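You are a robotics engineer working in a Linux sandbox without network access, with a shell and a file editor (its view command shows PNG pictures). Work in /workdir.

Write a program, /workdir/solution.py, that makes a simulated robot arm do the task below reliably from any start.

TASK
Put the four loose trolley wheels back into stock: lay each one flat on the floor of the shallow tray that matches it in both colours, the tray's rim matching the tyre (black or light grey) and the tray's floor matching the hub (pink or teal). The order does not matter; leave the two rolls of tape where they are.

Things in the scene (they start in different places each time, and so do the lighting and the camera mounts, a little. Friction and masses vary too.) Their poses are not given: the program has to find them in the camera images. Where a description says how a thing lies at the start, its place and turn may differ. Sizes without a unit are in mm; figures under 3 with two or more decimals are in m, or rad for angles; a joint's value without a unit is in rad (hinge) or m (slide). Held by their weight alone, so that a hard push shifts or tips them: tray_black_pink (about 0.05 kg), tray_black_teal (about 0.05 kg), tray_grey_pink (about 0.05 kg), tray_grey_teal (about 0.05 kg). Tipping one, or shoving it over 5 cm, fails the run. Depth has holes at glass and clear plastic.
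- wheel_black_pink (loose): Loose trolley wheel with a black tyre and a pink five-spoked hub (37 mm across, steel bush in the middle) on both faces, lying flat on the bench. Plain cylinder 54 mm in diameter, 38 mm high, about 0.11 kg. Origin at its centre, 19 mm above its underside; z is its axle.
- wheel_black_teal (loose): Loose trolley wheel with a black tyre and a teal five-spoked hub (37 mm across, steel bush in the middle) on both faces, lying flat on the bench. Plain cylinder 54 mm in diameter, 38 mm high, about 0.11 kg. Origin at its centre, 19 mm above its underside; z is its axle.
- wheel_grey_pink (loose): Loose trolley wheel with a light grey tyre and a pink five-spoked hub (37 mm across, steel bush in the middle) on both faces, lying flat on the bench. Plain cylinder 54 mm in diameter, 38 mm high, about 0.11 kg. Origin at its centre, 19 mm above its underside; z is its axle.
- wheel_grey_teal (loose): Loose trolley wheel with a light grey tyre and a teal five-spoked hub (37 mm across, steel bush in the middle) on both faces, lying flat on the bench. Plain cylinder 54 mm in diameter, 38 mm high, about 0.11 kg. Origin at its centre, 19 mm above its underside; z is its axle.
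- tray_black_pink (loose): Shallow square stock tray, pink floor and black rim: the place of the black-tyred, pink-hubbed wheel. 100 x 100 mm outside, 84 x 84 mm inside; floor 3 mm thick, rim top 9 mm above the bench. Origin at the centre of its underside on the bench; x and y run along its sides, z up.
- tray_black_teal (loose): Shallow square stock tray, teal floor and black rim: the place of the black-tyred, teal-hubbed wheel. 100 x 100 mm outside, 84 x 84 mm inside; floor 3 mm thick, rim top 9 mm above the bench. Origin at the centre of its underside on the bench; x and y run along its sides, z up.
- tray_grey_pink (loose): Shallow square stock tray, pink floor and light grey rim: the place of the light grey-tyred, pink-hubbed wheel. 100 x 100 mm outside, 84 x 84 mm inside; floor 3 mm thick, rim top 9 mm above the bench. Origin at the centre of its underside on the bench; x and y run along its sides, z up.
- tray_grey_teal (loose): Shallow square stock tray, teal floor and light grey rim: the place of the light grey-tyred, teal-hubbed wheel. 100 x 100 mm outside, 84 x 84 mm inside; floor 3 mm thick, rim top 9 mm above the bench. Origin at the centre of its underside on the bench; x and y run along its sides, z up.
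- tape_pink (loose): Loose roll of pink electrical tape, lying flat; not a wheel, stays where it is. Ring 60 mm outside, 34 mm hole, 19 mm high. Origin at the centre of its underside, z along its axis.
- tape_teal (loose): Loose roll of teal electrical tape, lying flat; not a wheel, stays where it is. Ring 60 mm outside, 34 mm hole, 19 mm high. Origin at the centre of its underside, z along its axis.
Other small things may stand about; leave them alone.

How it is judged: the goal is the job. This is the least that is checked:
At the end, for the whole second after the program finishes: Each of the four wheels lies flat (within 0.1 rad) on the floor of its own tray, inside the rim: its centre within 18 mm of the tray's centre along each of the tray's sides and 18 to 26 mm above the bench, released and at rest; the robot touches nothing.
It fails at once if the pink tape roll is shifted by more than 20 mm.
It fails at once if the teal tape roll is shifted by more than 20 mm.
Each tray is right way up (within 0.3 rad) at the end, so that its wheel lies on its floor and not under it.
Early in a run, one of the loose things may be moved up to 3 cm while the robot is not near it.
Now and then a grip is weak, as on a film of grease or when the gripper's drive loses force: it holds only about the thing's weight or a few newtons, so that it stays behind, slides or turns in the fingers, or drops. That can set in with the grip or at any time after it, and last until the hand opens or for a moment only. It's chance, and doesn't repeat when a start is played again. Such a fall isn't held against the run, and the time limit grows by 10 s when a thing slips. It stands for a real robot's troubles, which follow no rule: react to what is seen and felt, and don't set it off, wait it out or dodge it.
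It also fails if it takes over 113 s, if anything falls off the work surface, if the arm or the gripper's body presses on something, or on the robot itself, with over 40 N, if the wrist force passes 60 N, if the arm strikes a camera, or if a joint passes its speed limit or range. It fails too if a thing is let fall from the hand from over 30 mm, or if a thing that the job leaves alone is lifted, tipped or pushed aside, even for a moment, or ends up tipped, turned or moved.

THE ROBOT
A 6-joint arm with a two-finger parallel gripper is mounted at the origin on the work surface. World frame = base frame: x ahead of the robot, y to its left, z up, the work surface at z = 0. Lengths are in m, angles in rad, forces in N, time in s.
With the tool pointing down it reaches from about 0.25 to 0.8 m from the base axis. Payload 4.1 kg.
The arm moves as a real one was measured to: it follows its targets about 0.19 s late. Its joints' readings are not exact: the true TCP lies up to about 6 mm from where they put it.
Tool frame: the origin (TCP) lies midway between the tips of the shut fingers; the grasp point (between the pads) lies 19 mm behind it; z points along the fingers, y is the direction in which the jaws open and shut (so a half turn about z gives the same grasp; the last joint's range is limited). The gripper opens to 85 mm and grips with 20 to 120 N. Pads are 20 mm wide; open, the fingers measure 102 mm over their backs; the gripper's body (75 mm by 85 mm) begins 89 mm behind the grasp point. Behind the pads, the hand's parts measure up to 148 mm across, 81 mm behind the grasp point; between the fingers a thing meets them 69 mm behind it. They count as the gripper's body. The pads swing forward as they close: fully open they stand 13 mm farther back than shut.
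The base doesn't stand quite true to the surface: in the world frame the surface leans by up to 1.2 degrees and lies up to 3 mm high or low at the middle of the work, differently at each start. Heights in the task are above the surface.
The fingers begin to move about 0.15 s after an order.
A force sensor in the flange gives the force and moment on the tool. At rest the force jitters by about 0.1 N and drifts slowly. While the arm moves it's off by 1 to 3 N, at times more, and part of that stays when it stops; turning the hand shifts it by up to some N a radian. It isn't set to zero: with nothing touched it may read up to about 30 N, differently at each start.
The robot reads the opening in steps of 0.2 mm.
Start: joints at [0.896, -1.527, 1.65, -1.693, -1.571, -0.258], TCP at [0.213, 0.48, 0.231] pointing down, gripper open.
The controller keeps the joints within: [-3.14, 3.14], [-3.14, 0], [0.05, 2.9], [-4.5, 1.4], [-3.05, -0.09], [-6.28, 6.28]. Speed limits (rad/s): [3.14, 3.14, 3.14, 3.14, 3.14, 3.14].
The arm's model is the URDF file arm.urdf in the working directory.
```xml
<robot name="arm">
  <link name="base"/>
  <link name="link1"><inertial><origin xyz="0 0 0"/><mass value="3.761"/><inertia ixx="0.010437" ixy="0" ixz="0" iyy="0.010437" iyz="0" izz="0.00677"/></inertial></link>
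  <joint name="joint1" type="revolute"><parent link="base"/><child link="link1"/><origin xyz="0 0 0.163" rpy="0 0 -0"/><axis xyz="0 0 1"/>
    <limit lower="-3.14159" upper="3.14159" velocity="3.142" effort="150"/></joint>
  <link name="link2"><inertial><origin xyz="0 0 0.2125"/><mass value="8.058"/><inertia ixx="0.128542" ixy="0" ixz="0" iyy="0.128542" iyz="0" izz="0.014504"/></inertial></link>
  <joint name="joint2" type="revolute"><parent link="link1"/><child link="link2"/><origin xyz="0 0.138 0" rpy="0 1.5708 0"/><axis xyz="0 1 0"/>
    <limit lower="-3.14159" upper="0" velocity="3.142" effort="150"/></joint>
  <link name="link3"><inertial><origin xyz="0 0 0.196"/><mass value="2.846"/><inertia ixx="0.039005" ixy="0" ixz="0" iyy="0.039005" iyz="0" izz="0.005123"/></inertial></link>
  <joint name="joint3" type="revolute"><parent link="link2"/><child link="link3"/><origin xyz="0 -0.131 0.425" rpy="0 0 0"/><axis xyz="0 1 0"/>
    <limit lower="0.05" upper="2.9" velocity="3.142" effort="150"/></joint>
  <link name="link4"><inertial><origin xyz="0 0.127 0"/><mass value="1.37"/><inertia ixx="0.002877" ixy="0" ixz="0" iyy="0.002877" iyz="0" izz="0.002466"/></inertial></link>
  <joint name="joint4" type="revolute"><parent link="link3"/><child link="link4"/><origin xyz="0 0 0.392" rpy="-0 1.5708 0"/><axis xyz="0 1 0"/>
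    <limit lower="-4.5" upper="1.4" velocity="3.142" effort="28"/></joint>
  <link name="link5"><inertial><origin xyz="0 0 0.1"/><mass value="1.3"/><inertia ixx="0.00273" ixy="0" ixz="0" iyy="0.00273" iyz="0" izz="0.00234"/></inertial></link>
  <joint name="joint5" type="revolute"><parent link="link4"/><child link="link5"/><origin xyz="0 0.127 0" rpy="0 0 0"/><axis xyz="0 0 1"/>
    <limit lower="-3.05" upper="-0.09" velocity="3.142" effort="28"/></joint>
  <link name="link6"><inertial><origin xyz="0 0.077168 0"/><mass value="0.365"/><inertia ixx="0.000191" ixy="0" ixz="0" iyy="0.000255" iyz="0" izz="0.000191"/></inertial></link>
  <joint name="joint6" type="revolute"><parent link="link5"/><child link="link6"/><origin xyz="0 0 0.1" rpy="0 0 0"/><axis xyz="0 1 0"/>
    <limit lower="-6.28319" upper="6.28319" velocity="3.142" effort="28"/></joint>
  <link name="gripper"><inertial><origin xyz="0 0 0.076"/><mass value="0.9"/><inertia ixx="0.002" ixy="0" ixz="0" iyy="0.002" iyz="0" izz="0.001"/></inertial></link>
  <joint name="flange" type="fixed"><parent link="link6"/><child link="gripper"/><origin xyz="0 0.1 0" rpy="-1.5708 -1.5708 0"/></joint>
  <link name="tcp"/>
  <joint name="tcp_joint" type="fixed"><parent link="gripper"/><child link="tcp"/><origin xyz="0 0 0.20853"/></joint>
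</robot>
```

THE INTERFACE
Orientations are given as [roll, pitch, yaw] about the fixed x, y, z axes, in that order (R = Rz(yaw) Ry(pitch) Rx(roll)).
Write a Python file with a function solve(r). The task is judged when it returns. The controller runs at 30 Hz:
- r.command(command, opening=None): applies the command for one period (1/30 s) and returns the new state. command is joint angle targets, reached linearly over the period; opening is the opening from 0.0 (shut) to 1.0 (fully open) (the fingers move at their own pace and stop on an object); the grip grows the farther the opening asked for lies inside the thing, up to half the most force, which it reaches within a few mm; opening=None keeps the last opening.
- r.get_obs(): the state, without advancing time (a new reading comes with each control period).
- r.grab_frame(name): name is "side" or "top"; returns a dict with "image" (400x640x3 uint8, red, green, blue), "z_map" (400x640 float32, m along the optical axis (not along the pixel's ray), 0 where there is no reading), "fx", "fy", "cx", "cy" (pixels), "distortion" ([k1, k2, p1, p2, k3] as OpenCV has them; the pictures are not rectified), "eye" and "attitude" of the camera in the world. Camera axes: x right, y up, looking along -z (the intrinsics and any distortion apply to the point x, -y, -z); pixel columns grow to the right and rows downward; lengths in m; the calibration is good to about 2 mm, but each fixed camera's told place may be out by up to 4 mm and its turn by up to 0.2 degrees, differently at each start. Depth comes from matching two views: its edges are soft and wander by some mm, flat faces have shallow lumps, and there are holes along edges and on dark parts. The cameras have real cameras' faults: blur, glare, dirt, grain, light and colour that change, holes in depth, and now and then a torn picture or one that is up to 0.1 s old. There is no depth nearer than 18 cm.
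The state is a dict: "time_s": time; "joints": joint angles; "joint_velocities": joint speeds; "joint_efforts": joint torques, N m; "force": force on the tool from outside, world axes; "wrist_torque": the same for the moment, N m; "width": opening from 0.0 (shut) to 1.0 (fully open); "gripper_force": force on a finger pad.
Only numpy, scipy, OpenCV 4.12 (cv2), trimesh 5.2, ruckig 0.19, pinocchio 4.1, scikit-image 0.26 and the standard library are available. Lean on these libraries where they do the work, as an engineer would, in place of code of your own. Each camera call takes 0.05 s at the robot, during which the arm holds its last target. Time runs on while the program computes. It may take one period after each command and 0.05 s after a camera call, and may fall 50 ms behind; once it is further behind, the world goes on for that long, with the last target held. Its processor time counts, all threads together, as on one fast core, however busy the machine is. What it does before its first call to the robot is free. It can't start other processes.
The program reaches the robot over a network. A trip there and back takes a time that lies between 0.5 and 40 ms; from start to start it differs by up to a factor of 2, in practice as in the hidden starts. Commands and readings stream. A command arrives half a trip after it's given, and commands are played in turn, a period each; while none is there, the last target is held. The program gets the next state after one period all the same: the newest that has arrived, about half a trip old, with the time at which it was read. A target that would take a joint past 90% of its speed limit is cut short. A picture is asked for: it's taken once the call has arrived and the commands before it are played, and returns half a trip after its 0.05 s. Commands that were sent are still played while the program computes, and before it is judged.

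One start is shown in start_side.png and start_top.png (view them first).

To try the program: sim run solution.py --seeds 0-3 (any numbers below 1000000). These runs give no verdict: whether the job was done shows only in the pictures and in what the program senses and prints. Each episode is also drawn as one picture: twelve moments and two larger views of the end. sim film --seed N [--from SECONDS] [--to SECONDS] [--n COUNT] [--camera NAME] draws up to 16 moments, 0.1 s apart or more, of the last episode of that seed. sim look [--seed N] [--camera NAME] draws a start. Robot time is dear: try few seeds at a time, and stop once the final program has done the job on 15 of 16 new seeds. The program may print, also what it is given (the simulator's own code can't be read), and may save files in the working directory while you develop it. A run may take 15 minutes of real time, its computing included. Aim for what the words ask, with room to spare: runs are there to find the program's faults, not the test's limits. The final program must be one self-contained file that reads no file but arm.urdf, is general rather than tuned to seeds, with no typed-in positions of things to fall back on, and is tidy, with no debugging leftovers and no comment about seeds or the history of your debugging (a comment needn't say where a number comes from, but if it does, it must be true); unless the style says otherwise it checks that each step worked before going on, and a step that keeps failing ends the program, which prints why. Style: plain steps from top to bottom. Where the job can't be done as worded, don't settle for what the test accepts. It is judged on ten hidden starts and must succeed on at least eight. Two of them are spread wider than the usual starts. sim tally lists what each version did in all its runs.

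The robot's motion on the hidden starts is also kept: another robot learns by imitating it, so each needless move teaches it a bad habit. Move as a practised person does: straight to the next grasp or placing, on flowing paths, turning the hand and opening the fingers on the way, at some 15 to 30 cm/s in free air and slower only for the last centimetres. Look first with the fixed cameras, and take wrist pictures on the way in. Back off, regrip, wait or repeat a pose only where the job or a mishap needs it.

View /workdir/start_side.png

View /workdir/start_top.png

```bash
cd /workdir; ls -la; sim --help; sim run --help; nproc; python3 -V
```

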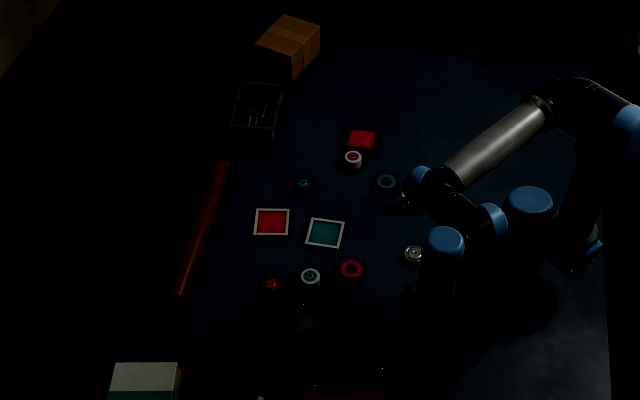

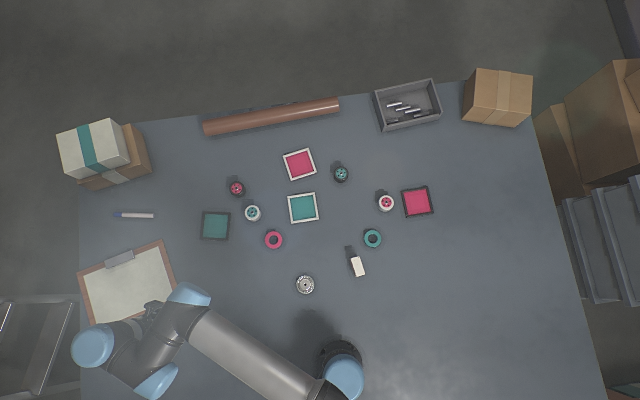

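```text
total 412
drwxr-xr-x  3 agent agent   4096 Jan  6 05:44 .
drwxr-xr-x 23 root  root    4096 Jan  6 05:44 ..
-rw-r--r--  1 agent agent   2854 Jan  1  1970 arm.urdf
drwxr-xr-x  2 agent agent   4096 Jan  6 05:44 pics
-rw-r--r--  1 agent agent 106233 Jan  1  1970 start_side.png
-rw-r--r--  1 agent agent 295659 Jan  1  1970 start_top.png
usage: sim [-h] {run,look,film,tally} ...

positional arguments:
  {run,look,film,tally}

options:
  -h, --help            show this help message and exit
usage: sim run [-h] [--seeds SEEDS] [--film] program

positional arguments:
  program

options:
  -h, --help     show this help message and exit
  --seeds SEEDS
  --film
4
Python 3.13.15
```

```bash
cd /workdir; sim look --help; sim film --help; mkdir -p data; cat > grab.py <<'E'
import pickle, time, os, numpy as np
def solve(r):
    o=r.get_obs(); print(o)
    fr=[]
    for n in ["top","side"]*4:
        f=r.grab_frame(n); fr.append((n,f))
    print(r.get_obs())
    for n,f in fr[:2]: print(n,{k:v for k,v in f.items() if k not in("image","z_map")})
    pickle.dump(fr,open("data/g%d.pkl"%len(os.listdir("data")),"wb"))
E
sim run grab.py --seeds 0-3; ls data pics
```

```text
usage: sim look [-h] [--seed SEED] [--camera CAMERA]

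options:
  -h, --help       show this help message and exit
  --seed SEED
  --camera CAMERA
usage: sim film [-h] [--seed SEED] [--from START] [--to STOP] [--n N]
                [--camera CAMERA]

options:
  -h, --help       show this help message and exit
  --seed SEED
  --from START
  --to STOP
  --n N
  --camera CAMERA
seed 0: ran (1.78 s)
  peaks (forces smoothed over 0.04 s; joint_speed as a share of its limit): {'wrist_N': 0.03, 'joint_speed': 0.0}
  printed:
    {'time_s': 0.0, 'joints': array([ 0.895896, -1.527096,  1.649604, -1.6932  , -1.5708  , -0.258108]), 'joint_velocities': array([ 8.66761243e-04, -5.73003454e-04, -1.93670605e-03, -6.14870474e-04,
           -1.37938214e-03,  9.33221336e-05]), 'joint_efforts': array([-5.10844058e-02, -2.54215365e+01, -2.28921591e+01, -2.48845735e+00,
           -2.15011877e-02,  2.17842450e-03]), 'force': array([  4.80582365,   8.70653022, -14.54961175]), 'wrist_torque': array([ 0.21249844, -0.27422218, -0.09267647]), 'gripper_force': 0.0, 'width': 1.0007259953161591}
    {'time_s': 0.4833, 'joints': array([ 0.895908, -1.527108,  1.649604, -1.6932  , -1.5708  , -0.258096]), 'joint_velocities': array([-0.00182896, -0.00076219, -0.00050949, -0.00040203,  0.00023855,
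           -0.00066094]), 'joint_efforts': array([-5.99124819e-02, -2.54352097e+01, -2.28946141e+01, -2.48950426e+00,
           -1.40798407e-02,  1.59863587e-03]), 'force': array([  4.89069568,   8.36023313, -14.90884058]), 'wrist_torque': array([ 0.19978044, -0.27481298, -0.10238968]), 'gripper_force': 0.0, 'width': 1.0007259953161591}
    top {'fx': 384.0166666666667, 'fy': 384.0166666666667, 'cx': 319.5, 'cy': 199.5, 'distortion': array([-0.,  0.,  0.,  0.,  0.]), 'eye': array([ 0.26628751, -0.01541433,  1.32414021]), 'attitude': array([ 0.21716979,  0.01318322, -1.59203671])}
    side {'fx': 707.3, 'fy': 707.3, 'cx': 329.0, 'cy': 208.4, 'distortion': array([0.0956, 0.    , 0.    , 0.    , 0.    ]), 'eye': array([0.23203654, 1.27419317, 1.64378486]), 'attitude': array([ 0.68830723, -0.01039882, -2.88648875])}
seed 1: ran (1.77 s)
  peaks (forces smoothed over 0.04 s; joint_speed as a share of its limit): {'wrist_N': 0.02, 'joint_speed': 0.0}
  printed:
    {'time_s': 0.0, 'joints': array([ 0.895896, -1.527096,  1.649604, -1.6932  , -1.5708  , -0.258096]), 'joint_velocities': array([-0.00038693,  0.0001558 , -0.00183139,  0.00059867,  0.00146995,
            0.00147163]), 'joint_efforts': array([-4.94945416e-01, -2.46246970e+01, -2.29728095e+01, -2.52102954e+00,
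           -2.38952338e-02,  5.16460529e-03]), 'force': array([ 1.15004816, -8.67825948, -3.76201486]), 'wrist_torque': array([-0.08162963,  0.04264541, -0.1046417 ]), 'gripper_force': 0.0, 'width': 1.0007259953161591}
    {'time_s': 0.4667, 'joints': array([ 0.895896, -1.527096,  1.649592, -1.6932  , -1.5708  , -0.258096]), 'joint_velocities': array([ 0.00110601,  0.00234915,  0.00142248, -0.000301  ,  0.00131088,
           -0.00040993]), 'joint_efforts': array([-5.08947565e-01, -2.46379928e+01, -2.29747497e+01, -2.52613202e+00,
           -3.29559524e-02,  2.87576552e-03]), 'force': array([ 1.13623793, -8.37571582, -3.49964003]), 'wrist_torque': array([-0.09718603,  0.02693253, -0.11324759]), 'gripper_force': 0.0, 'width': 1.0007259953161591}
    top {'fx': 384.0166666666667, 'fy': 384.0166666666667, 'cx': 319.5, 'cy': 199.5, 'distortion': array([-0.,  0.,  0.,  0.,  0.]), 'eye': array([0.27310532, 0.01062009, 1.34869403]), 'attitude': array([ 0.20765707,  0.00666385, -1.60798373])}
    side {'fx': 707.3, 'fy': 707.3, 'cx': 329.0, 'cy': 208.4, 'distortion': array([0.0956, 0.    , 0.    , 0.    , 0.    ]), 'eye': array([0.25818973, 1.30874904, 1.64434112]), 'attitude': array([ 6.93710708e-01, -2.43718886e-03, -2.92073271e+00])}
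seed 2: ran (1.76 s)
  peaks (forces smoothed over 0.04 s; joint_speed as a share of its limit): {'wrist_N': 0.03, 'joint_speed': 0.0}
  printed:
    {'time_s': 0.0, 'joints': array([ 0.895908, -1.527096,  1.649604, -1.6932  , -1.5708  , -0.258096]), 'joint_velocities': array([-0.00062194, -0.00061514,  0.0008089 ,  0.00079579,  0.00183108,
           -0.00097081]), 'joint_efforts': array([ 5.59936809e-02, -2.56186465e+01, -2.28715211e+01, -2.48060166e+00,
           -1.87103896e-02, -3.89608075e-03]), 'force': array([ -0.36405975,  -2.99611611, -12.58669817]), 'wrist_torque': array([ 0.11926802,  0.16616346, -0.04133402]), 'gripper_force': 0.0, 'width': 1.0007259953161591}
    {'time_s': 0.4583, 'joints': array([ 0.895896, -1.527096,  1.649604, -1.6932  , -1.5708  , -0.258096]), 'joint_velocities': array([-1.20581337e-03, -4.27847147e-05, -5.56563190e-04,  8.62980766e-04,
            1.82184388e-03,  9.71468462e-04]), 'joint_efforts': array([ 5.08095967e-02, -2.56106761e+01, -2.28749869e+01, -2.47162033e+00,
           -1.39736753e-02, -5.74022297e-05]), 'force': array([ -0.30606524,  -2.91353466, -12.63939577]), 'wrist_torque': array([ 0.12141644,  0.17060031, -0.04773047]), 'gripper_force': 0.0, 'width': 1.0007259953161591}
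    top {'fx': 384.0166666666667, 'fy': 384.0166666666667, 'cx': 319.5, 'cy': 199.5, 'distortion': array([-0.,  0.,  0.,  0.,  0.]), 'eye': array([0.25573508, 0.00837084, 1.34580958]), 'attitude': array([ 0.22347214,  0.01095369, -1.65701492])}
    side {'fx': 707.3, 'fy': 707.3, 'cx': 329.0, 'cy': 208.4, 'distortion': array([0.0956, 0.    , 0.    , 0.    , 0.    ]), 'eye': array([0.22082571, 1.28646729, 1.67857685]), 'attitude': array([ 0.6861036 ,  0.00439851, -2.88528415])}
seed 3: ran (1.75 s)
  peaks (forces smoothed over 0.04 s; joint_speed as a share of its limit): {'wrist_N': 0.02, 'joint_speed': 0.0}
  printed:
    {'time_s': 0.0, 'joints': array([ 0.895896, -1.527096,  1.649604, -1.6932  , -1.5708  , -0.258096]), 'joint_velocities': array([-8.24930681e-04,  8.46158634e-04,  1.22281945e-03,  4.27422894e-05,
            8.11093450e-04, -7.45554568e-04]), 'joint_efforts': array([ 5.62777215e-01, -2.57820223e+01, -2.28537081e+01, -2.46762938e+00,
            1.40941127e-02, -7.18521495e-04]), 'force': array([4.22447499, 0.24128647, 0.89897633]), 'wrist_torque': array([-0.00019124, -0.05732011, -0.0193305 ]), 'gripper_force': 0.0, 'width': 1.0007259953161591}
    {'time_s': 0.45, 'joints': array([ 0.895896, -1.527096,  1.649604, -1.6932  , -1.5708  , -0.258108]), 'joint_velocities': array([ 0.00131139,  0.00040694,  0.00066276, -0.00036683,  0.00184877,
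            0.00098099]), 'joint_efforts': array([ 5.65745981e-01, -2.57738711e+01, -2.28521735e+01, -2.47025471e+00,
            2.04768012e-02, -1.97374941e-03]), 'force': array([4.00241608, 0.33371773, 0.73709038]), 'wrist_torque': array([ 0.00306937, -0.04846148, -0.02885806]), 'gripper_force': 0.0, 'width': 1.0007259953161591}
    top {'fx': 384.0166666666667, 'fy': 384.0166666666667, 'cx': 319.5, 'cy': 199.5, 'distortion': array([-0.,  0.,  0.,  0.,  0.]), 'eye': array([0.24704235, 0.00239091, 1.34063461]), 'attitude': array([ 0.2140905 ,  0.01050766, -1.54771725])}
    side {'fx': 707.3, 'fy': 707.3, 'cx': 329.0, 'cy': 208.4, 'distortion': array([0.0956, 0.    , 0.    , 0.    , 0.    ]), 'eye': array([0.17876817, 1.30498545, 1.6248115 ]), 'attitude': array([ 0.7167375 ,  0.01339936, -2.89357953])}
4 run
data:
g0.pkl
g1.pkl
g2.pkl
g3.pkl

pics:
```

```bash
cd /workdir; cat > v1.py <<'E'
import pickle,cv2,numpy as np
from scipy.spatial.transform import Rotation as R
rows=[]
for i in range(4):
    fr=pickle.load(open(f"data/g{i}.pkl","rb"))
    f=fr[0][1]; im=f["image"]; z=f["z_map"]
    v,u=np.mgrid[:400,:640]
    P=np.stack([(u-f["cx"])/f["fx"]*z,-(v-f["cy"])/f["fy"]*z,-z],-1)@R.from_euler("xyz",f["attitude"]).as_matrix().T+f["eye"]
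    h=cv2.applyColorMap(np.clip((P[...,2]+.015)/.06*255,0,255).astype(np.uint8),cv2.COLORMAP_JET); h[z==0]=0
    s=np.s_[120:310,170:470]
    rows.append(cv2.resize(np.hstack([im[s][...,::-1],h[s]]),None,fx=3,fy=3,interpolation=cv2.INTER_NEAREST))
cv2.imwrite("a.png",np.vstack(rows[:2]));cv2.imwrite("b.png",np.vstack(rows[2:]))
rows=[]
for i in range(4):
    fr=pickle.load(open(f"data/g{i}.pkl","rb"))
    f=fr[1][1]; im=f["image"]; z=f["z_map"]
    P=np.stack([(u-f["cx"])/f["fx"]*z,-(v-f["cy"])/f["fy"]*z,-z],-1)@R.from_euler("xyz",f["attitude"]).as_matrix().T+f["eye"]
    h=cv2.applyColorMap(np.clip((P[...,2]+.015)/.06*255,0,255).astype(np.uint8),cv2.COLORMAP_JET); h[z==0]=0
    rows.append(np.hstack([(255*(im[...,::-1]/255)**.5).astype(np.uint8),h]))
cv2.imwrite("c.png",np.vstack(rows))
E
python3 v1.py; ls pics; sim look --seed 5 --camera top
```

View /workdir/a.png

View /workdir/b.png

View /workdir/c.png

```text
picture: /workdir/pics/look_1.png
```

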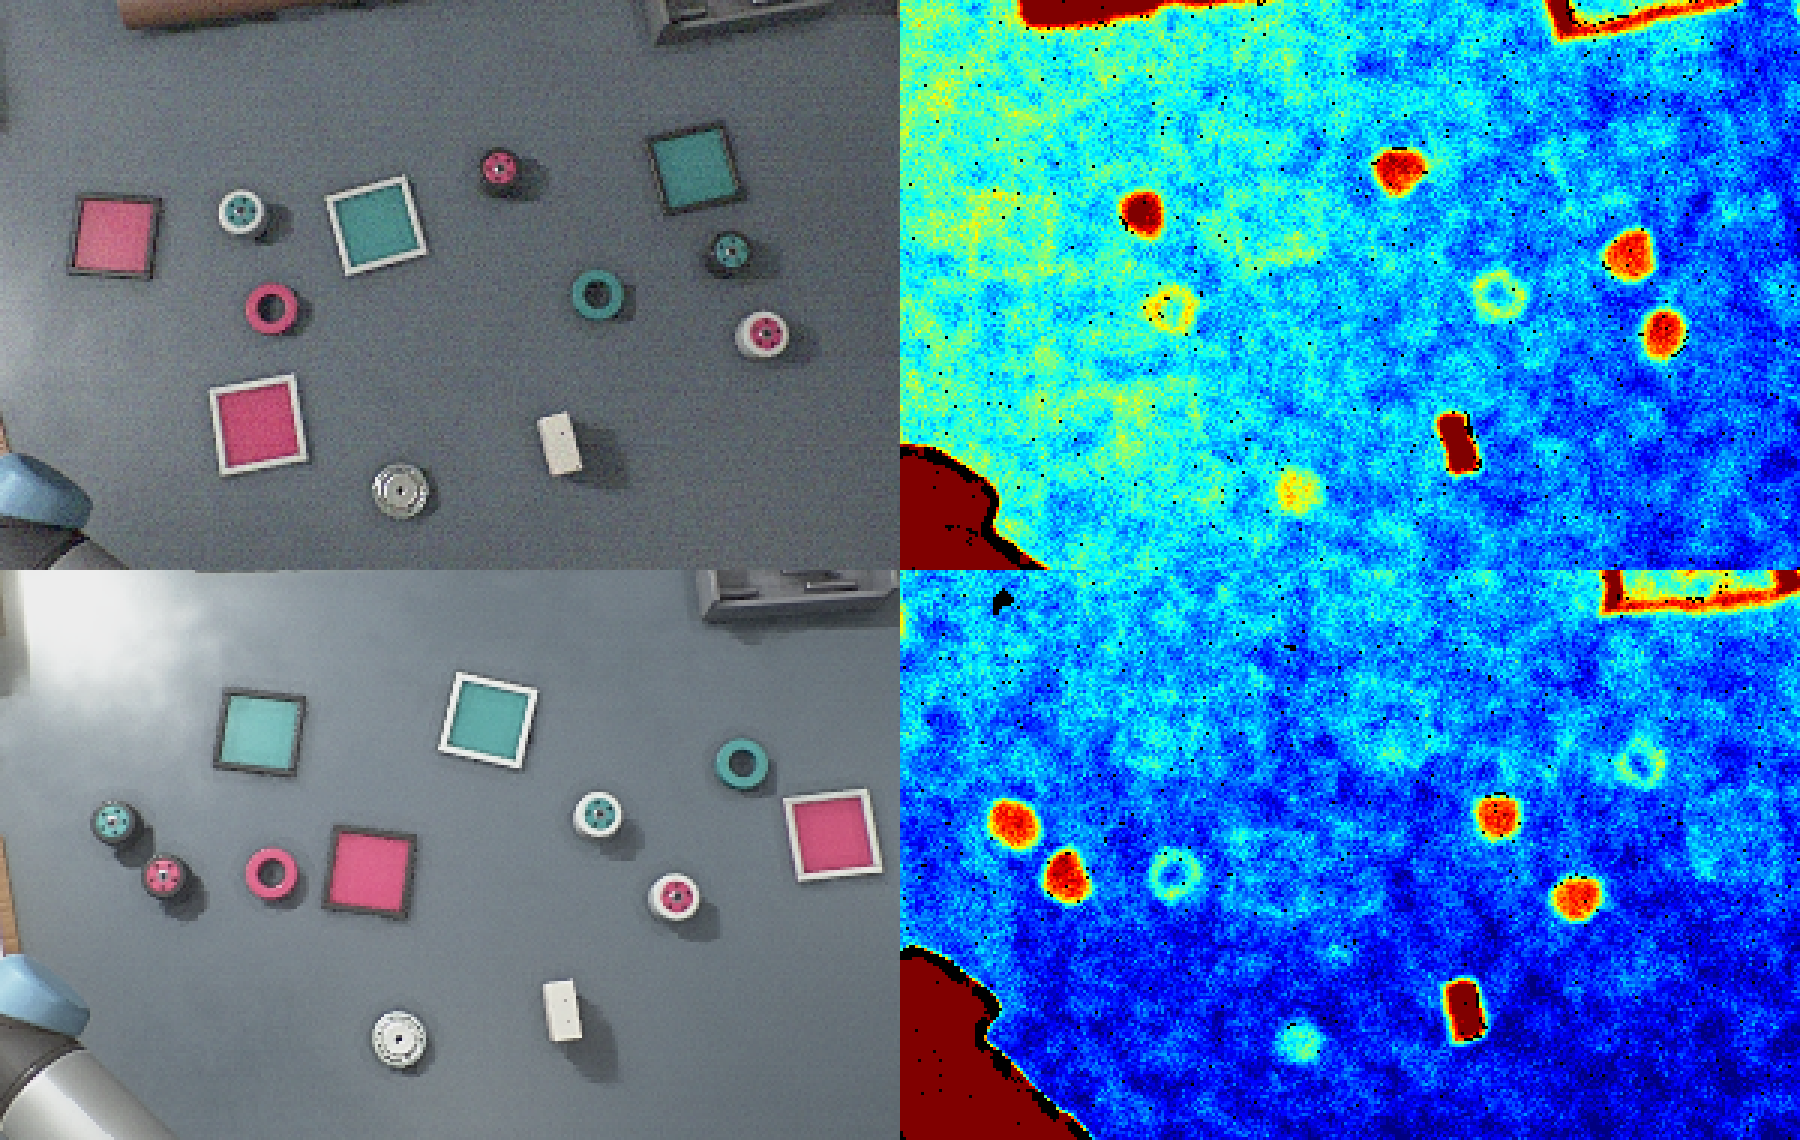

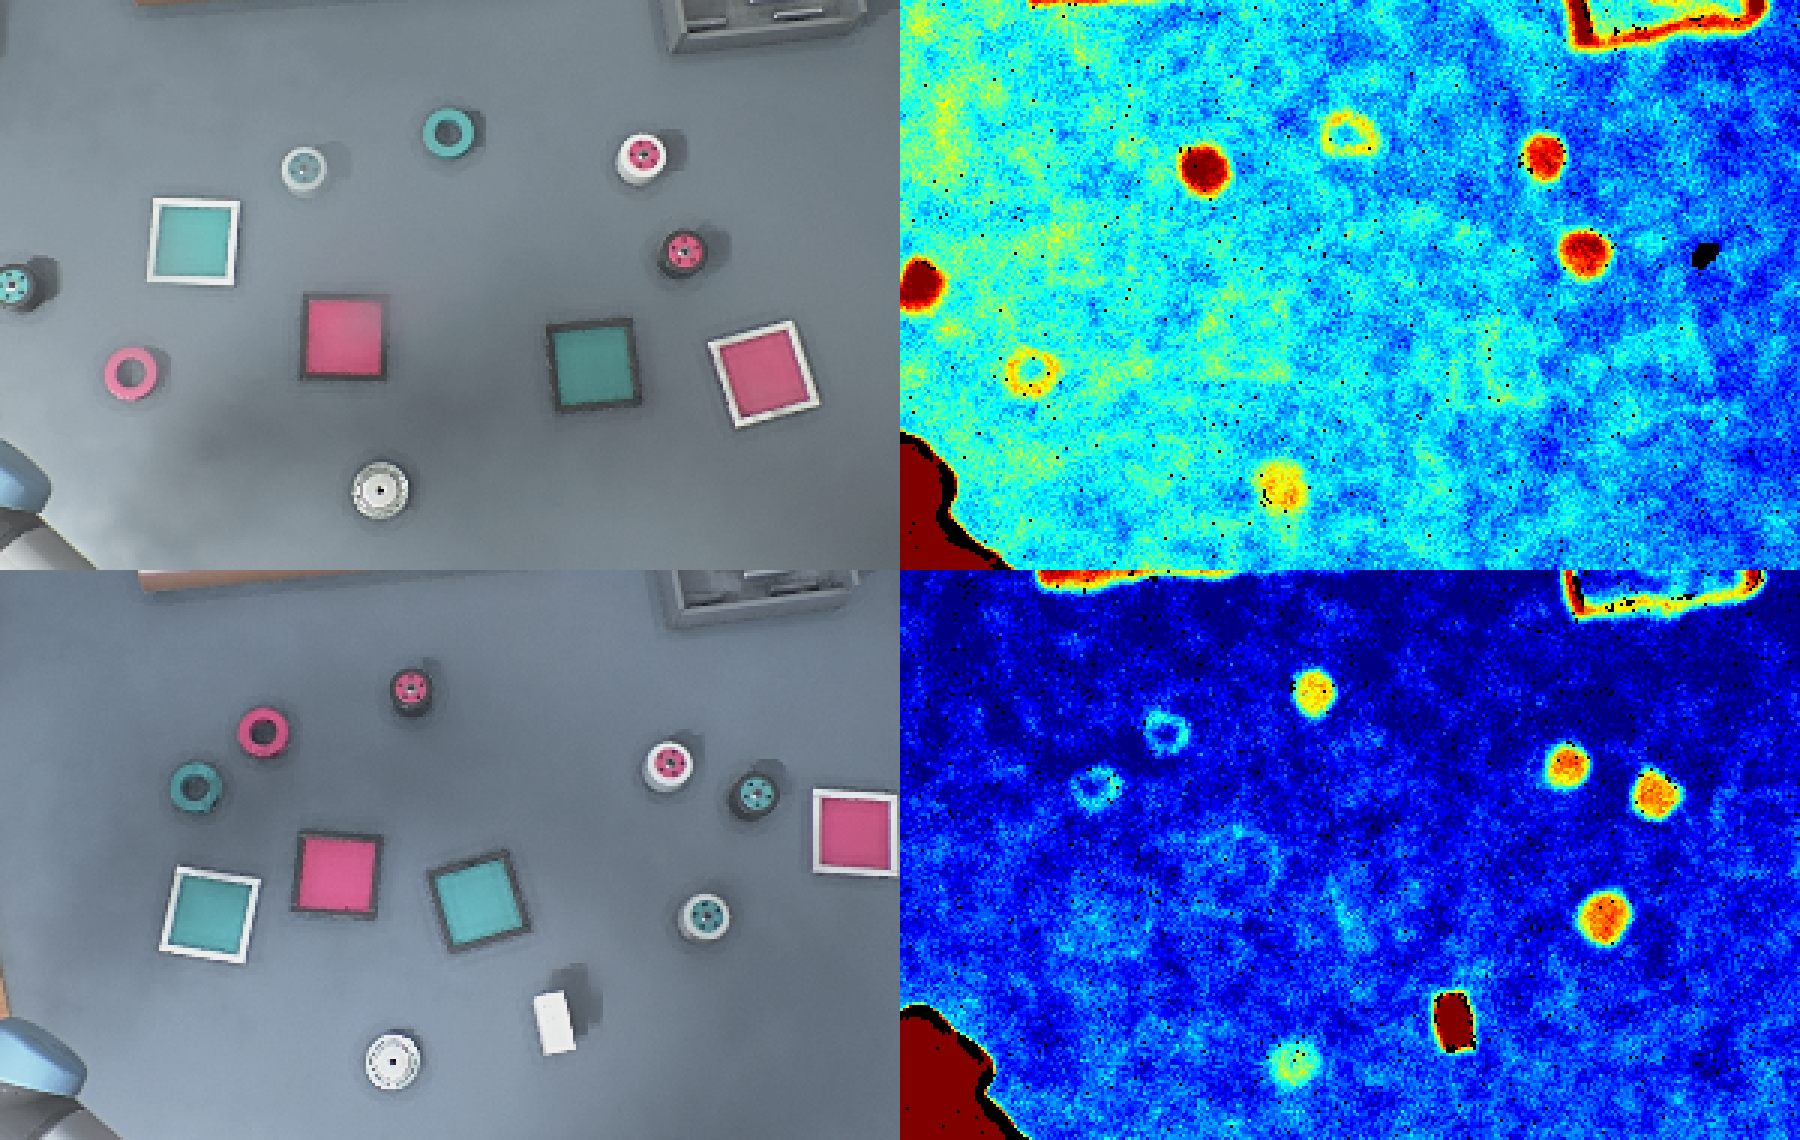

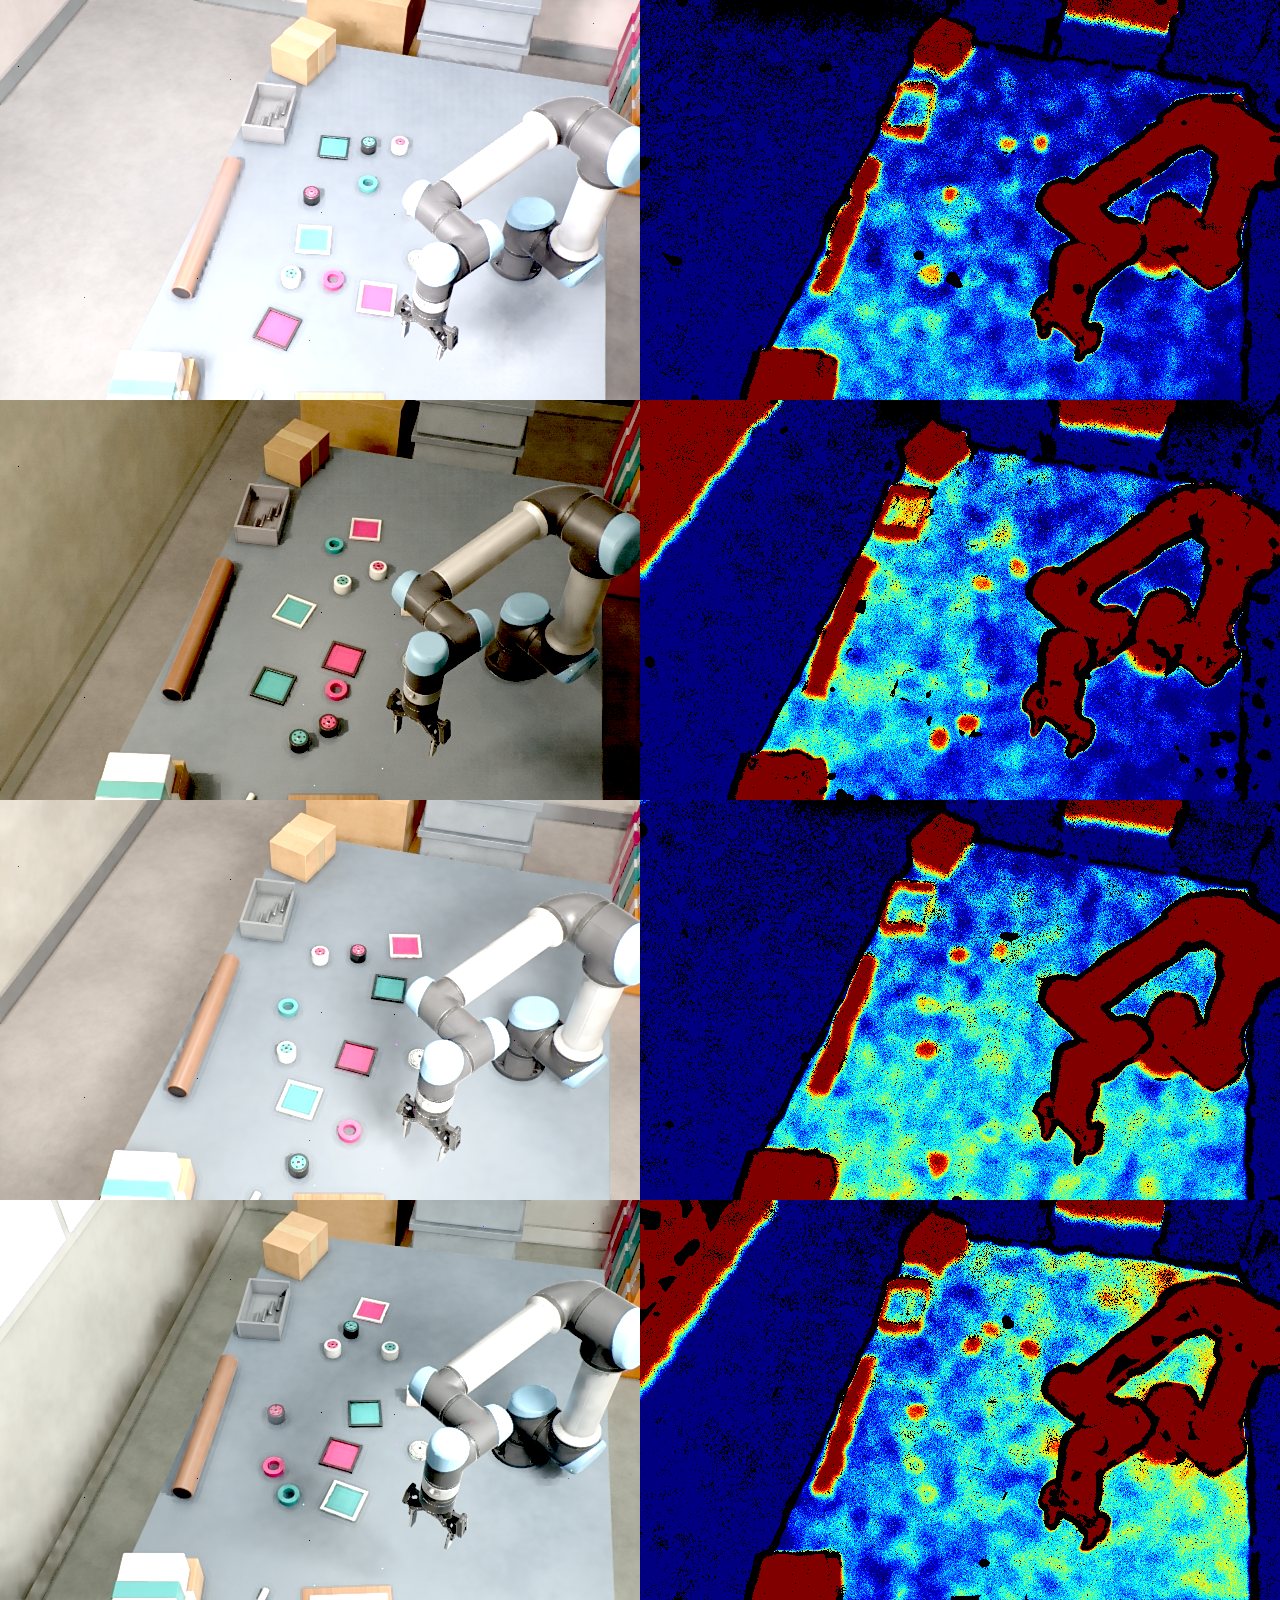

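```bash
cd /workdir; for s in $(seq 10 33); do p=$(sim look --seed $s --camera top | awk '{print $2}'); cp $p data/look_top_$s.png; done; python3 -c "
import cv2,numpy as np
L=[cv2.imread(f'data/look_top_{s}.png') for s in range(10,34)]
print(L[0].shape)
L=[l[80:350,100:540] for l in L]
cv2.imwrite('a.png',np.vstack([np.hstack(L[i:i+4]) for i in range(0,24,4)]))"; sim tally
```

View /workdir/a.png

```text
(400, 640, 3)
version 1, grab.py: 4 runs, on seeds 0-3; peak wrist force 0 N, highest fall 0 mm, largest shift of a thing to be left alone 0 mm
The program as it stands hasn't run.
```

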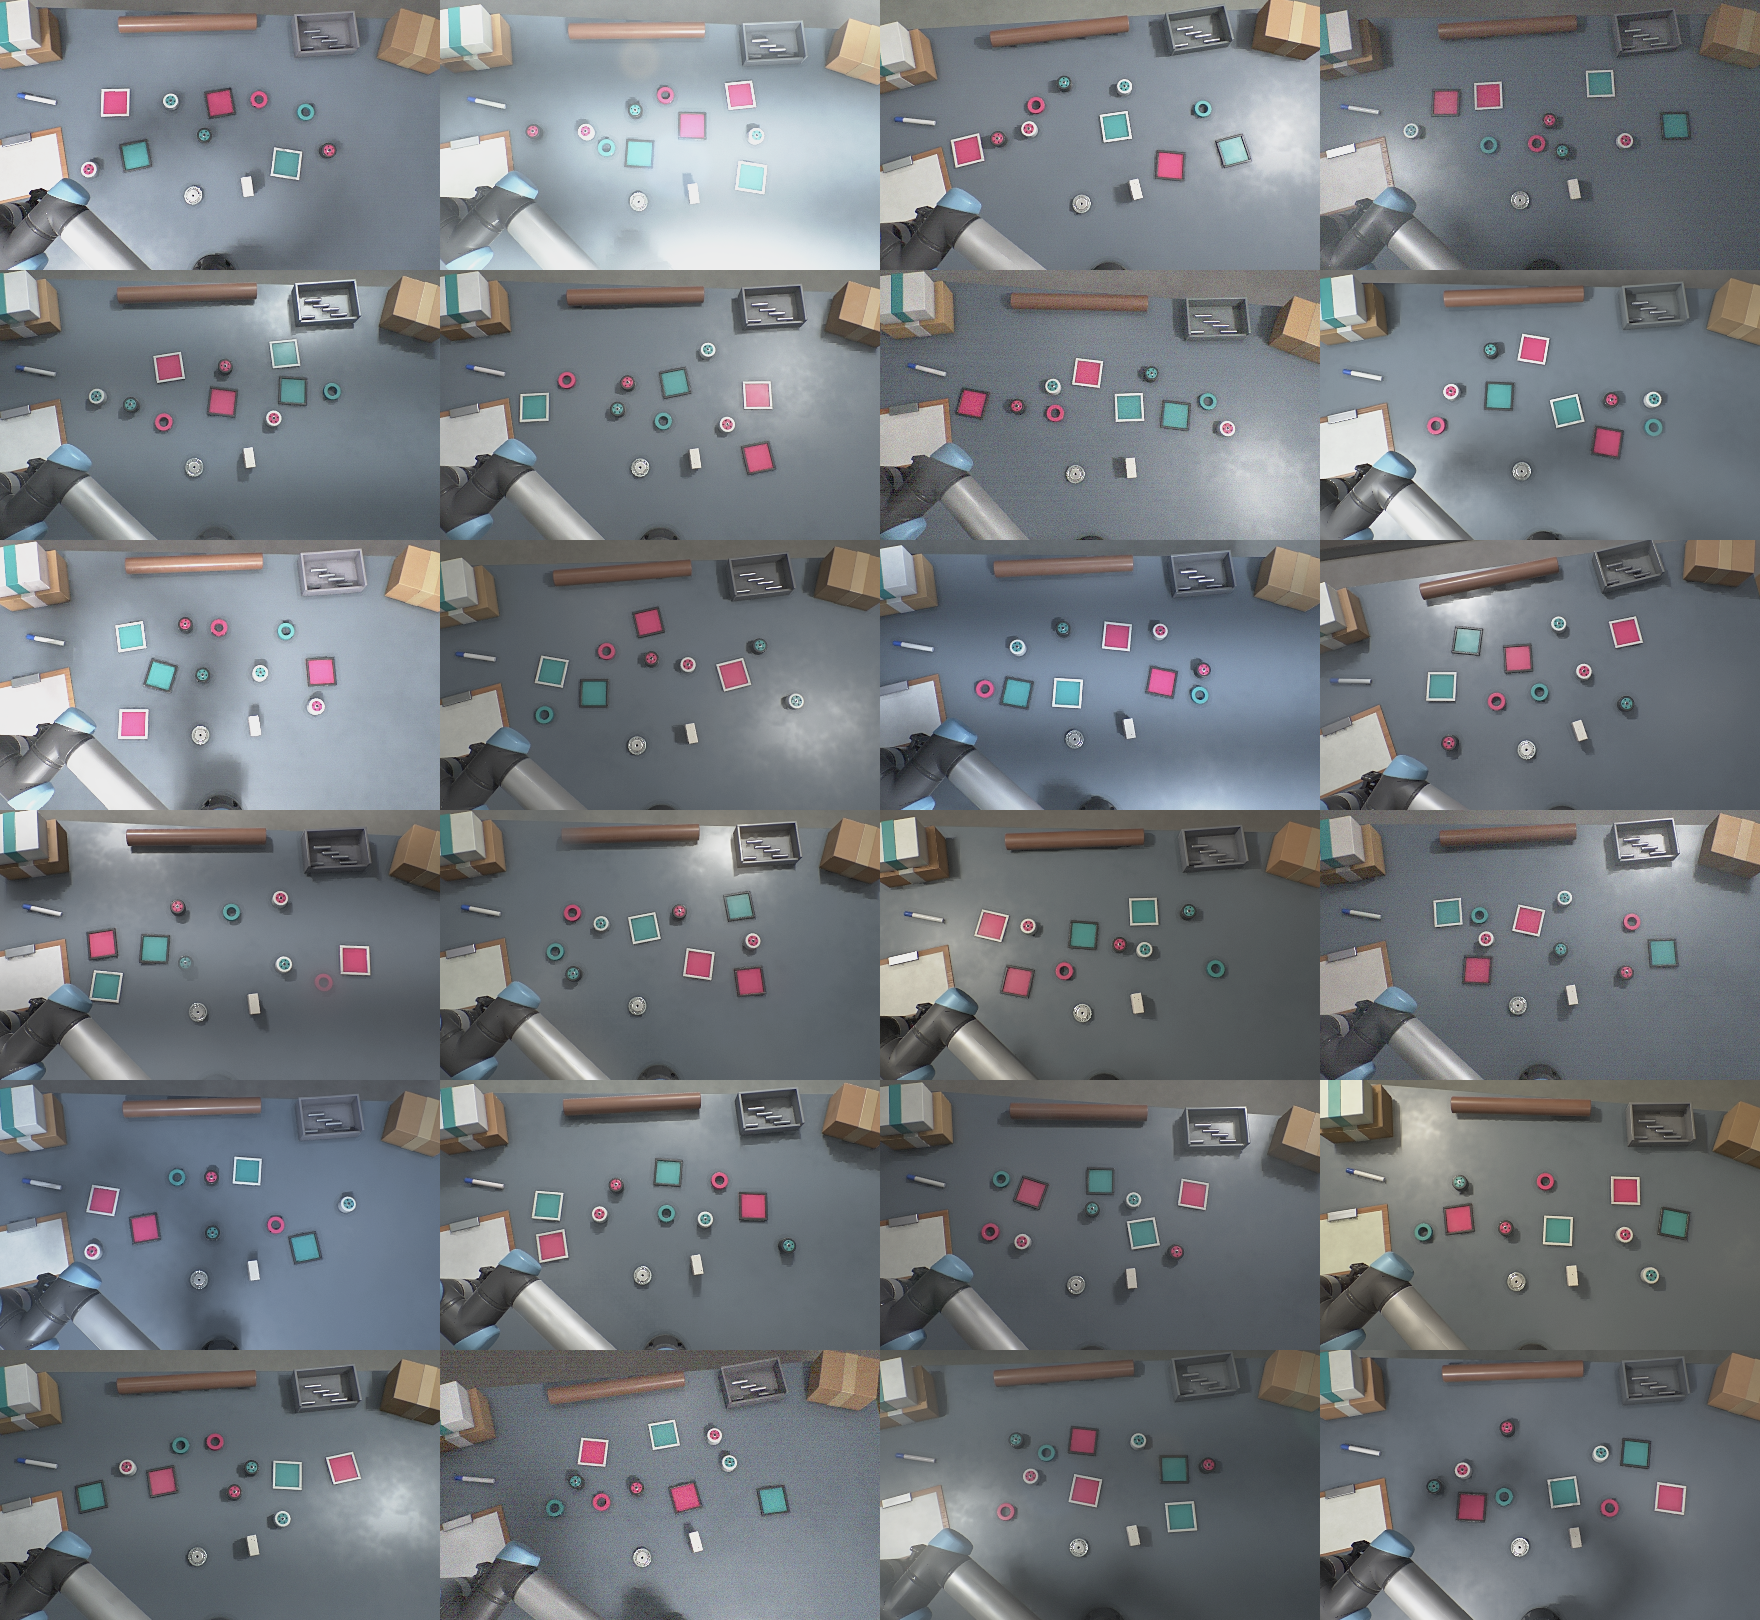

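```bash
cd /workdir; for s in $(seq 10 33); do p=$(sim look --seed $s --camera side | awk '{print $2}'); cp $p data/look_side_$s.png; done; python3 -c "
import cv2,numpy as np
L=[cv2.imread(f'data/look_side_{s}.png') for s in range(10,34)]
L=[l[80:400,200:490] for l in L]
cv2.imwrite('a.png',np.vstack([np.hstack(L[i:i+6]) for i in range(0,24,6)]))
s=cv2.imread('start_side.png')[100:360,220:460].astype(float)
c=(s[...,2]-s[...,1])/(s[...,2]+s[...,1]+12)
cv2.imwrite('b.png',cv2.resize(np.hstack([(255*(s/255)**.4).astype(np.uint8),cv2.applyColorMap(np.clip(128+c*200,0,255).astype(np.uint8),cv2.COLORMAP_JET)]),None,fx=3,fy=3,interpolation=0))"
cat > v2.py <<'E'
import pickle,cv2,numpy as np
from scipy.spatial.transform import Rotation as R
v,u=np.mgrid[:400,:640]
for i in range(4):
  fr=pickle.load(open(f"data/g{i}.pkl","rb"))
  hs={}
  for n,f in fr:
    z=f["z_map"]
    K=np.array([[f["fx"],0,f["cx"]],[0,f["fy"],f["cy"]],[0,0,1]])
    xy=cv2.undistortPoints(np.stack([u,v],-1).reshape(-1,1,2).astype(np.float32),K,f["distortion"]).reshape(400,640,2)
    P=np.stack([xy[...,0]*z,-xy[...,1]*z,-z],-1)@R.from_euler("xyz",f["attitude"]).as_matrix().T+f["eye"]
    m=(z>0)&(P[...,0]>.2)&(P[...,0]<.75)&(abs(P[...,1])<.45)&(abs(P[...,2])<.03)
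    Q=P[m]; A=np.c_[Q[:,0]-.5,Q[:,1],np.ones(len(Q))]; k=np.ones(len(Q),bool)
    for _ in range(4):
        c=np.linalg.lstsq(A[k],Q[k,2],rcond=None)[0]; e=Q[:,2]-A@c; k=abs(e)<2.5*e[k].std()
    hs.setdefault(n,[]).append((P[...,2],m))
    print(i,n,np.round(c*1000,1),round(e[k].std()*1000,1), f["image"][150:300,250:400].mean((0,1)).round())
  for n in hs:
    (a,m),(b,m2)=hs[n][:2]; print(n,"diff std",(a-b)[m&m2].std()*1000/1.414)
E
python3 v2.py
```

View /workdir/a.png

View /workdir/b.png

```text
0 top [ 5.7 14.2  4.5] 3.8 [ 98. 104. 111.]
0 side [ 9.3 13.6 -4.4] 6.6 [209. 223. 244.]
0 top [ 5.1 14.3  4.4] 3.8 [ 99. 105. 111.]
0 side [13.8 11.3 -3.9] 6.9 [209. 223. 244.]
0 top [ 5.5 14.2  4.6] 3.9 [ 98. 104. 111.]
0 side [12.1 14.9 -5. ] 7.0 [170. 182. 205.]
0 top [ 6.6 14.1  4.6] 3.9 [ 99. 105. 111.]
0 side [13.8 12.3 -4.4] 6.7 [200. 214. 237.]
top diff std 3.4536485416349008
side diff std 5.754732547167433
1 top [20.3  3.4 -2.7] 3.9 [123. 130. 137.]
1 side [18.9  2.2  1.2] 6.4 [93. 89. 81.]
1 top [19.8  3.2 -2.6] 3.9 [123. 131. 137.]
1 side [18.9  0.2  1.4] 6.7 [123. 120. 110.]
1 top [19.9  2.8 -2.7] 3.9 [122. 130. 137.]
1 side [16.7  2.2  0.9] 6.9 [93. 89. 80.]
1 top [20.7  3.  -2.6] 3.9 [124. 131. 138.]
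1 side [17.5  2.4  1.3] 6.6 [93. 89. 80.]
top diff std 3.560479607397703
side diff std 5.390046043290216
2 top [-1.6 12.2  5.1] 3.7 [118. 127. 135.]
2 side [-3.8  9.4  4.8] 6.3 [146. 158. 168.]
2 top [-0.3 11.9  5.2] 3.7 [118. 127. 134.]
2 side [-6.5  8.9  4.5] 6.4 [165. 178. 189.]
2 top [-1.2 12.1  5.2] 3.8 [118. 127. 134.]
2 side [-5.3  6.3  4.4] 6.3 [165. 178. 189.]
2 top [-1.7 11.3  5.2] 3.8 [117. 126. 133.]
2 side [-6.1  7.6  5.1] 6.3 [165. 178. 189.]
top diff std 3.381552546967273
side diff std 5.292513640403852
3 top [-17.7   3.4  -8. ] 3.9 [120. 130. 145.]
3 side [-13.7  -1.8   5.3] 6.7 [109. 121. 130.]
3 top [-17.7   4.2  -8. ] 3.9 [121. 132. 147.]
3 side [-14.8  -2.    5. ] 6.8 [106. 118. 127.]
3 top [-16.6   3.7  -7.9] 3.9 [120. 130. 145.]
3 side [-16.   -3.6   4.4] 6.4 [ 91. 101. 110.]
3 top [-16.6   2.2  -7.7] 4.0 [120. 131. 146.]
3 side [-14.3  -2.2   4.9] 6.7 [105. 117. 126.]
top diff std 3.58175912646998
side diff std 5.790133773469278
```

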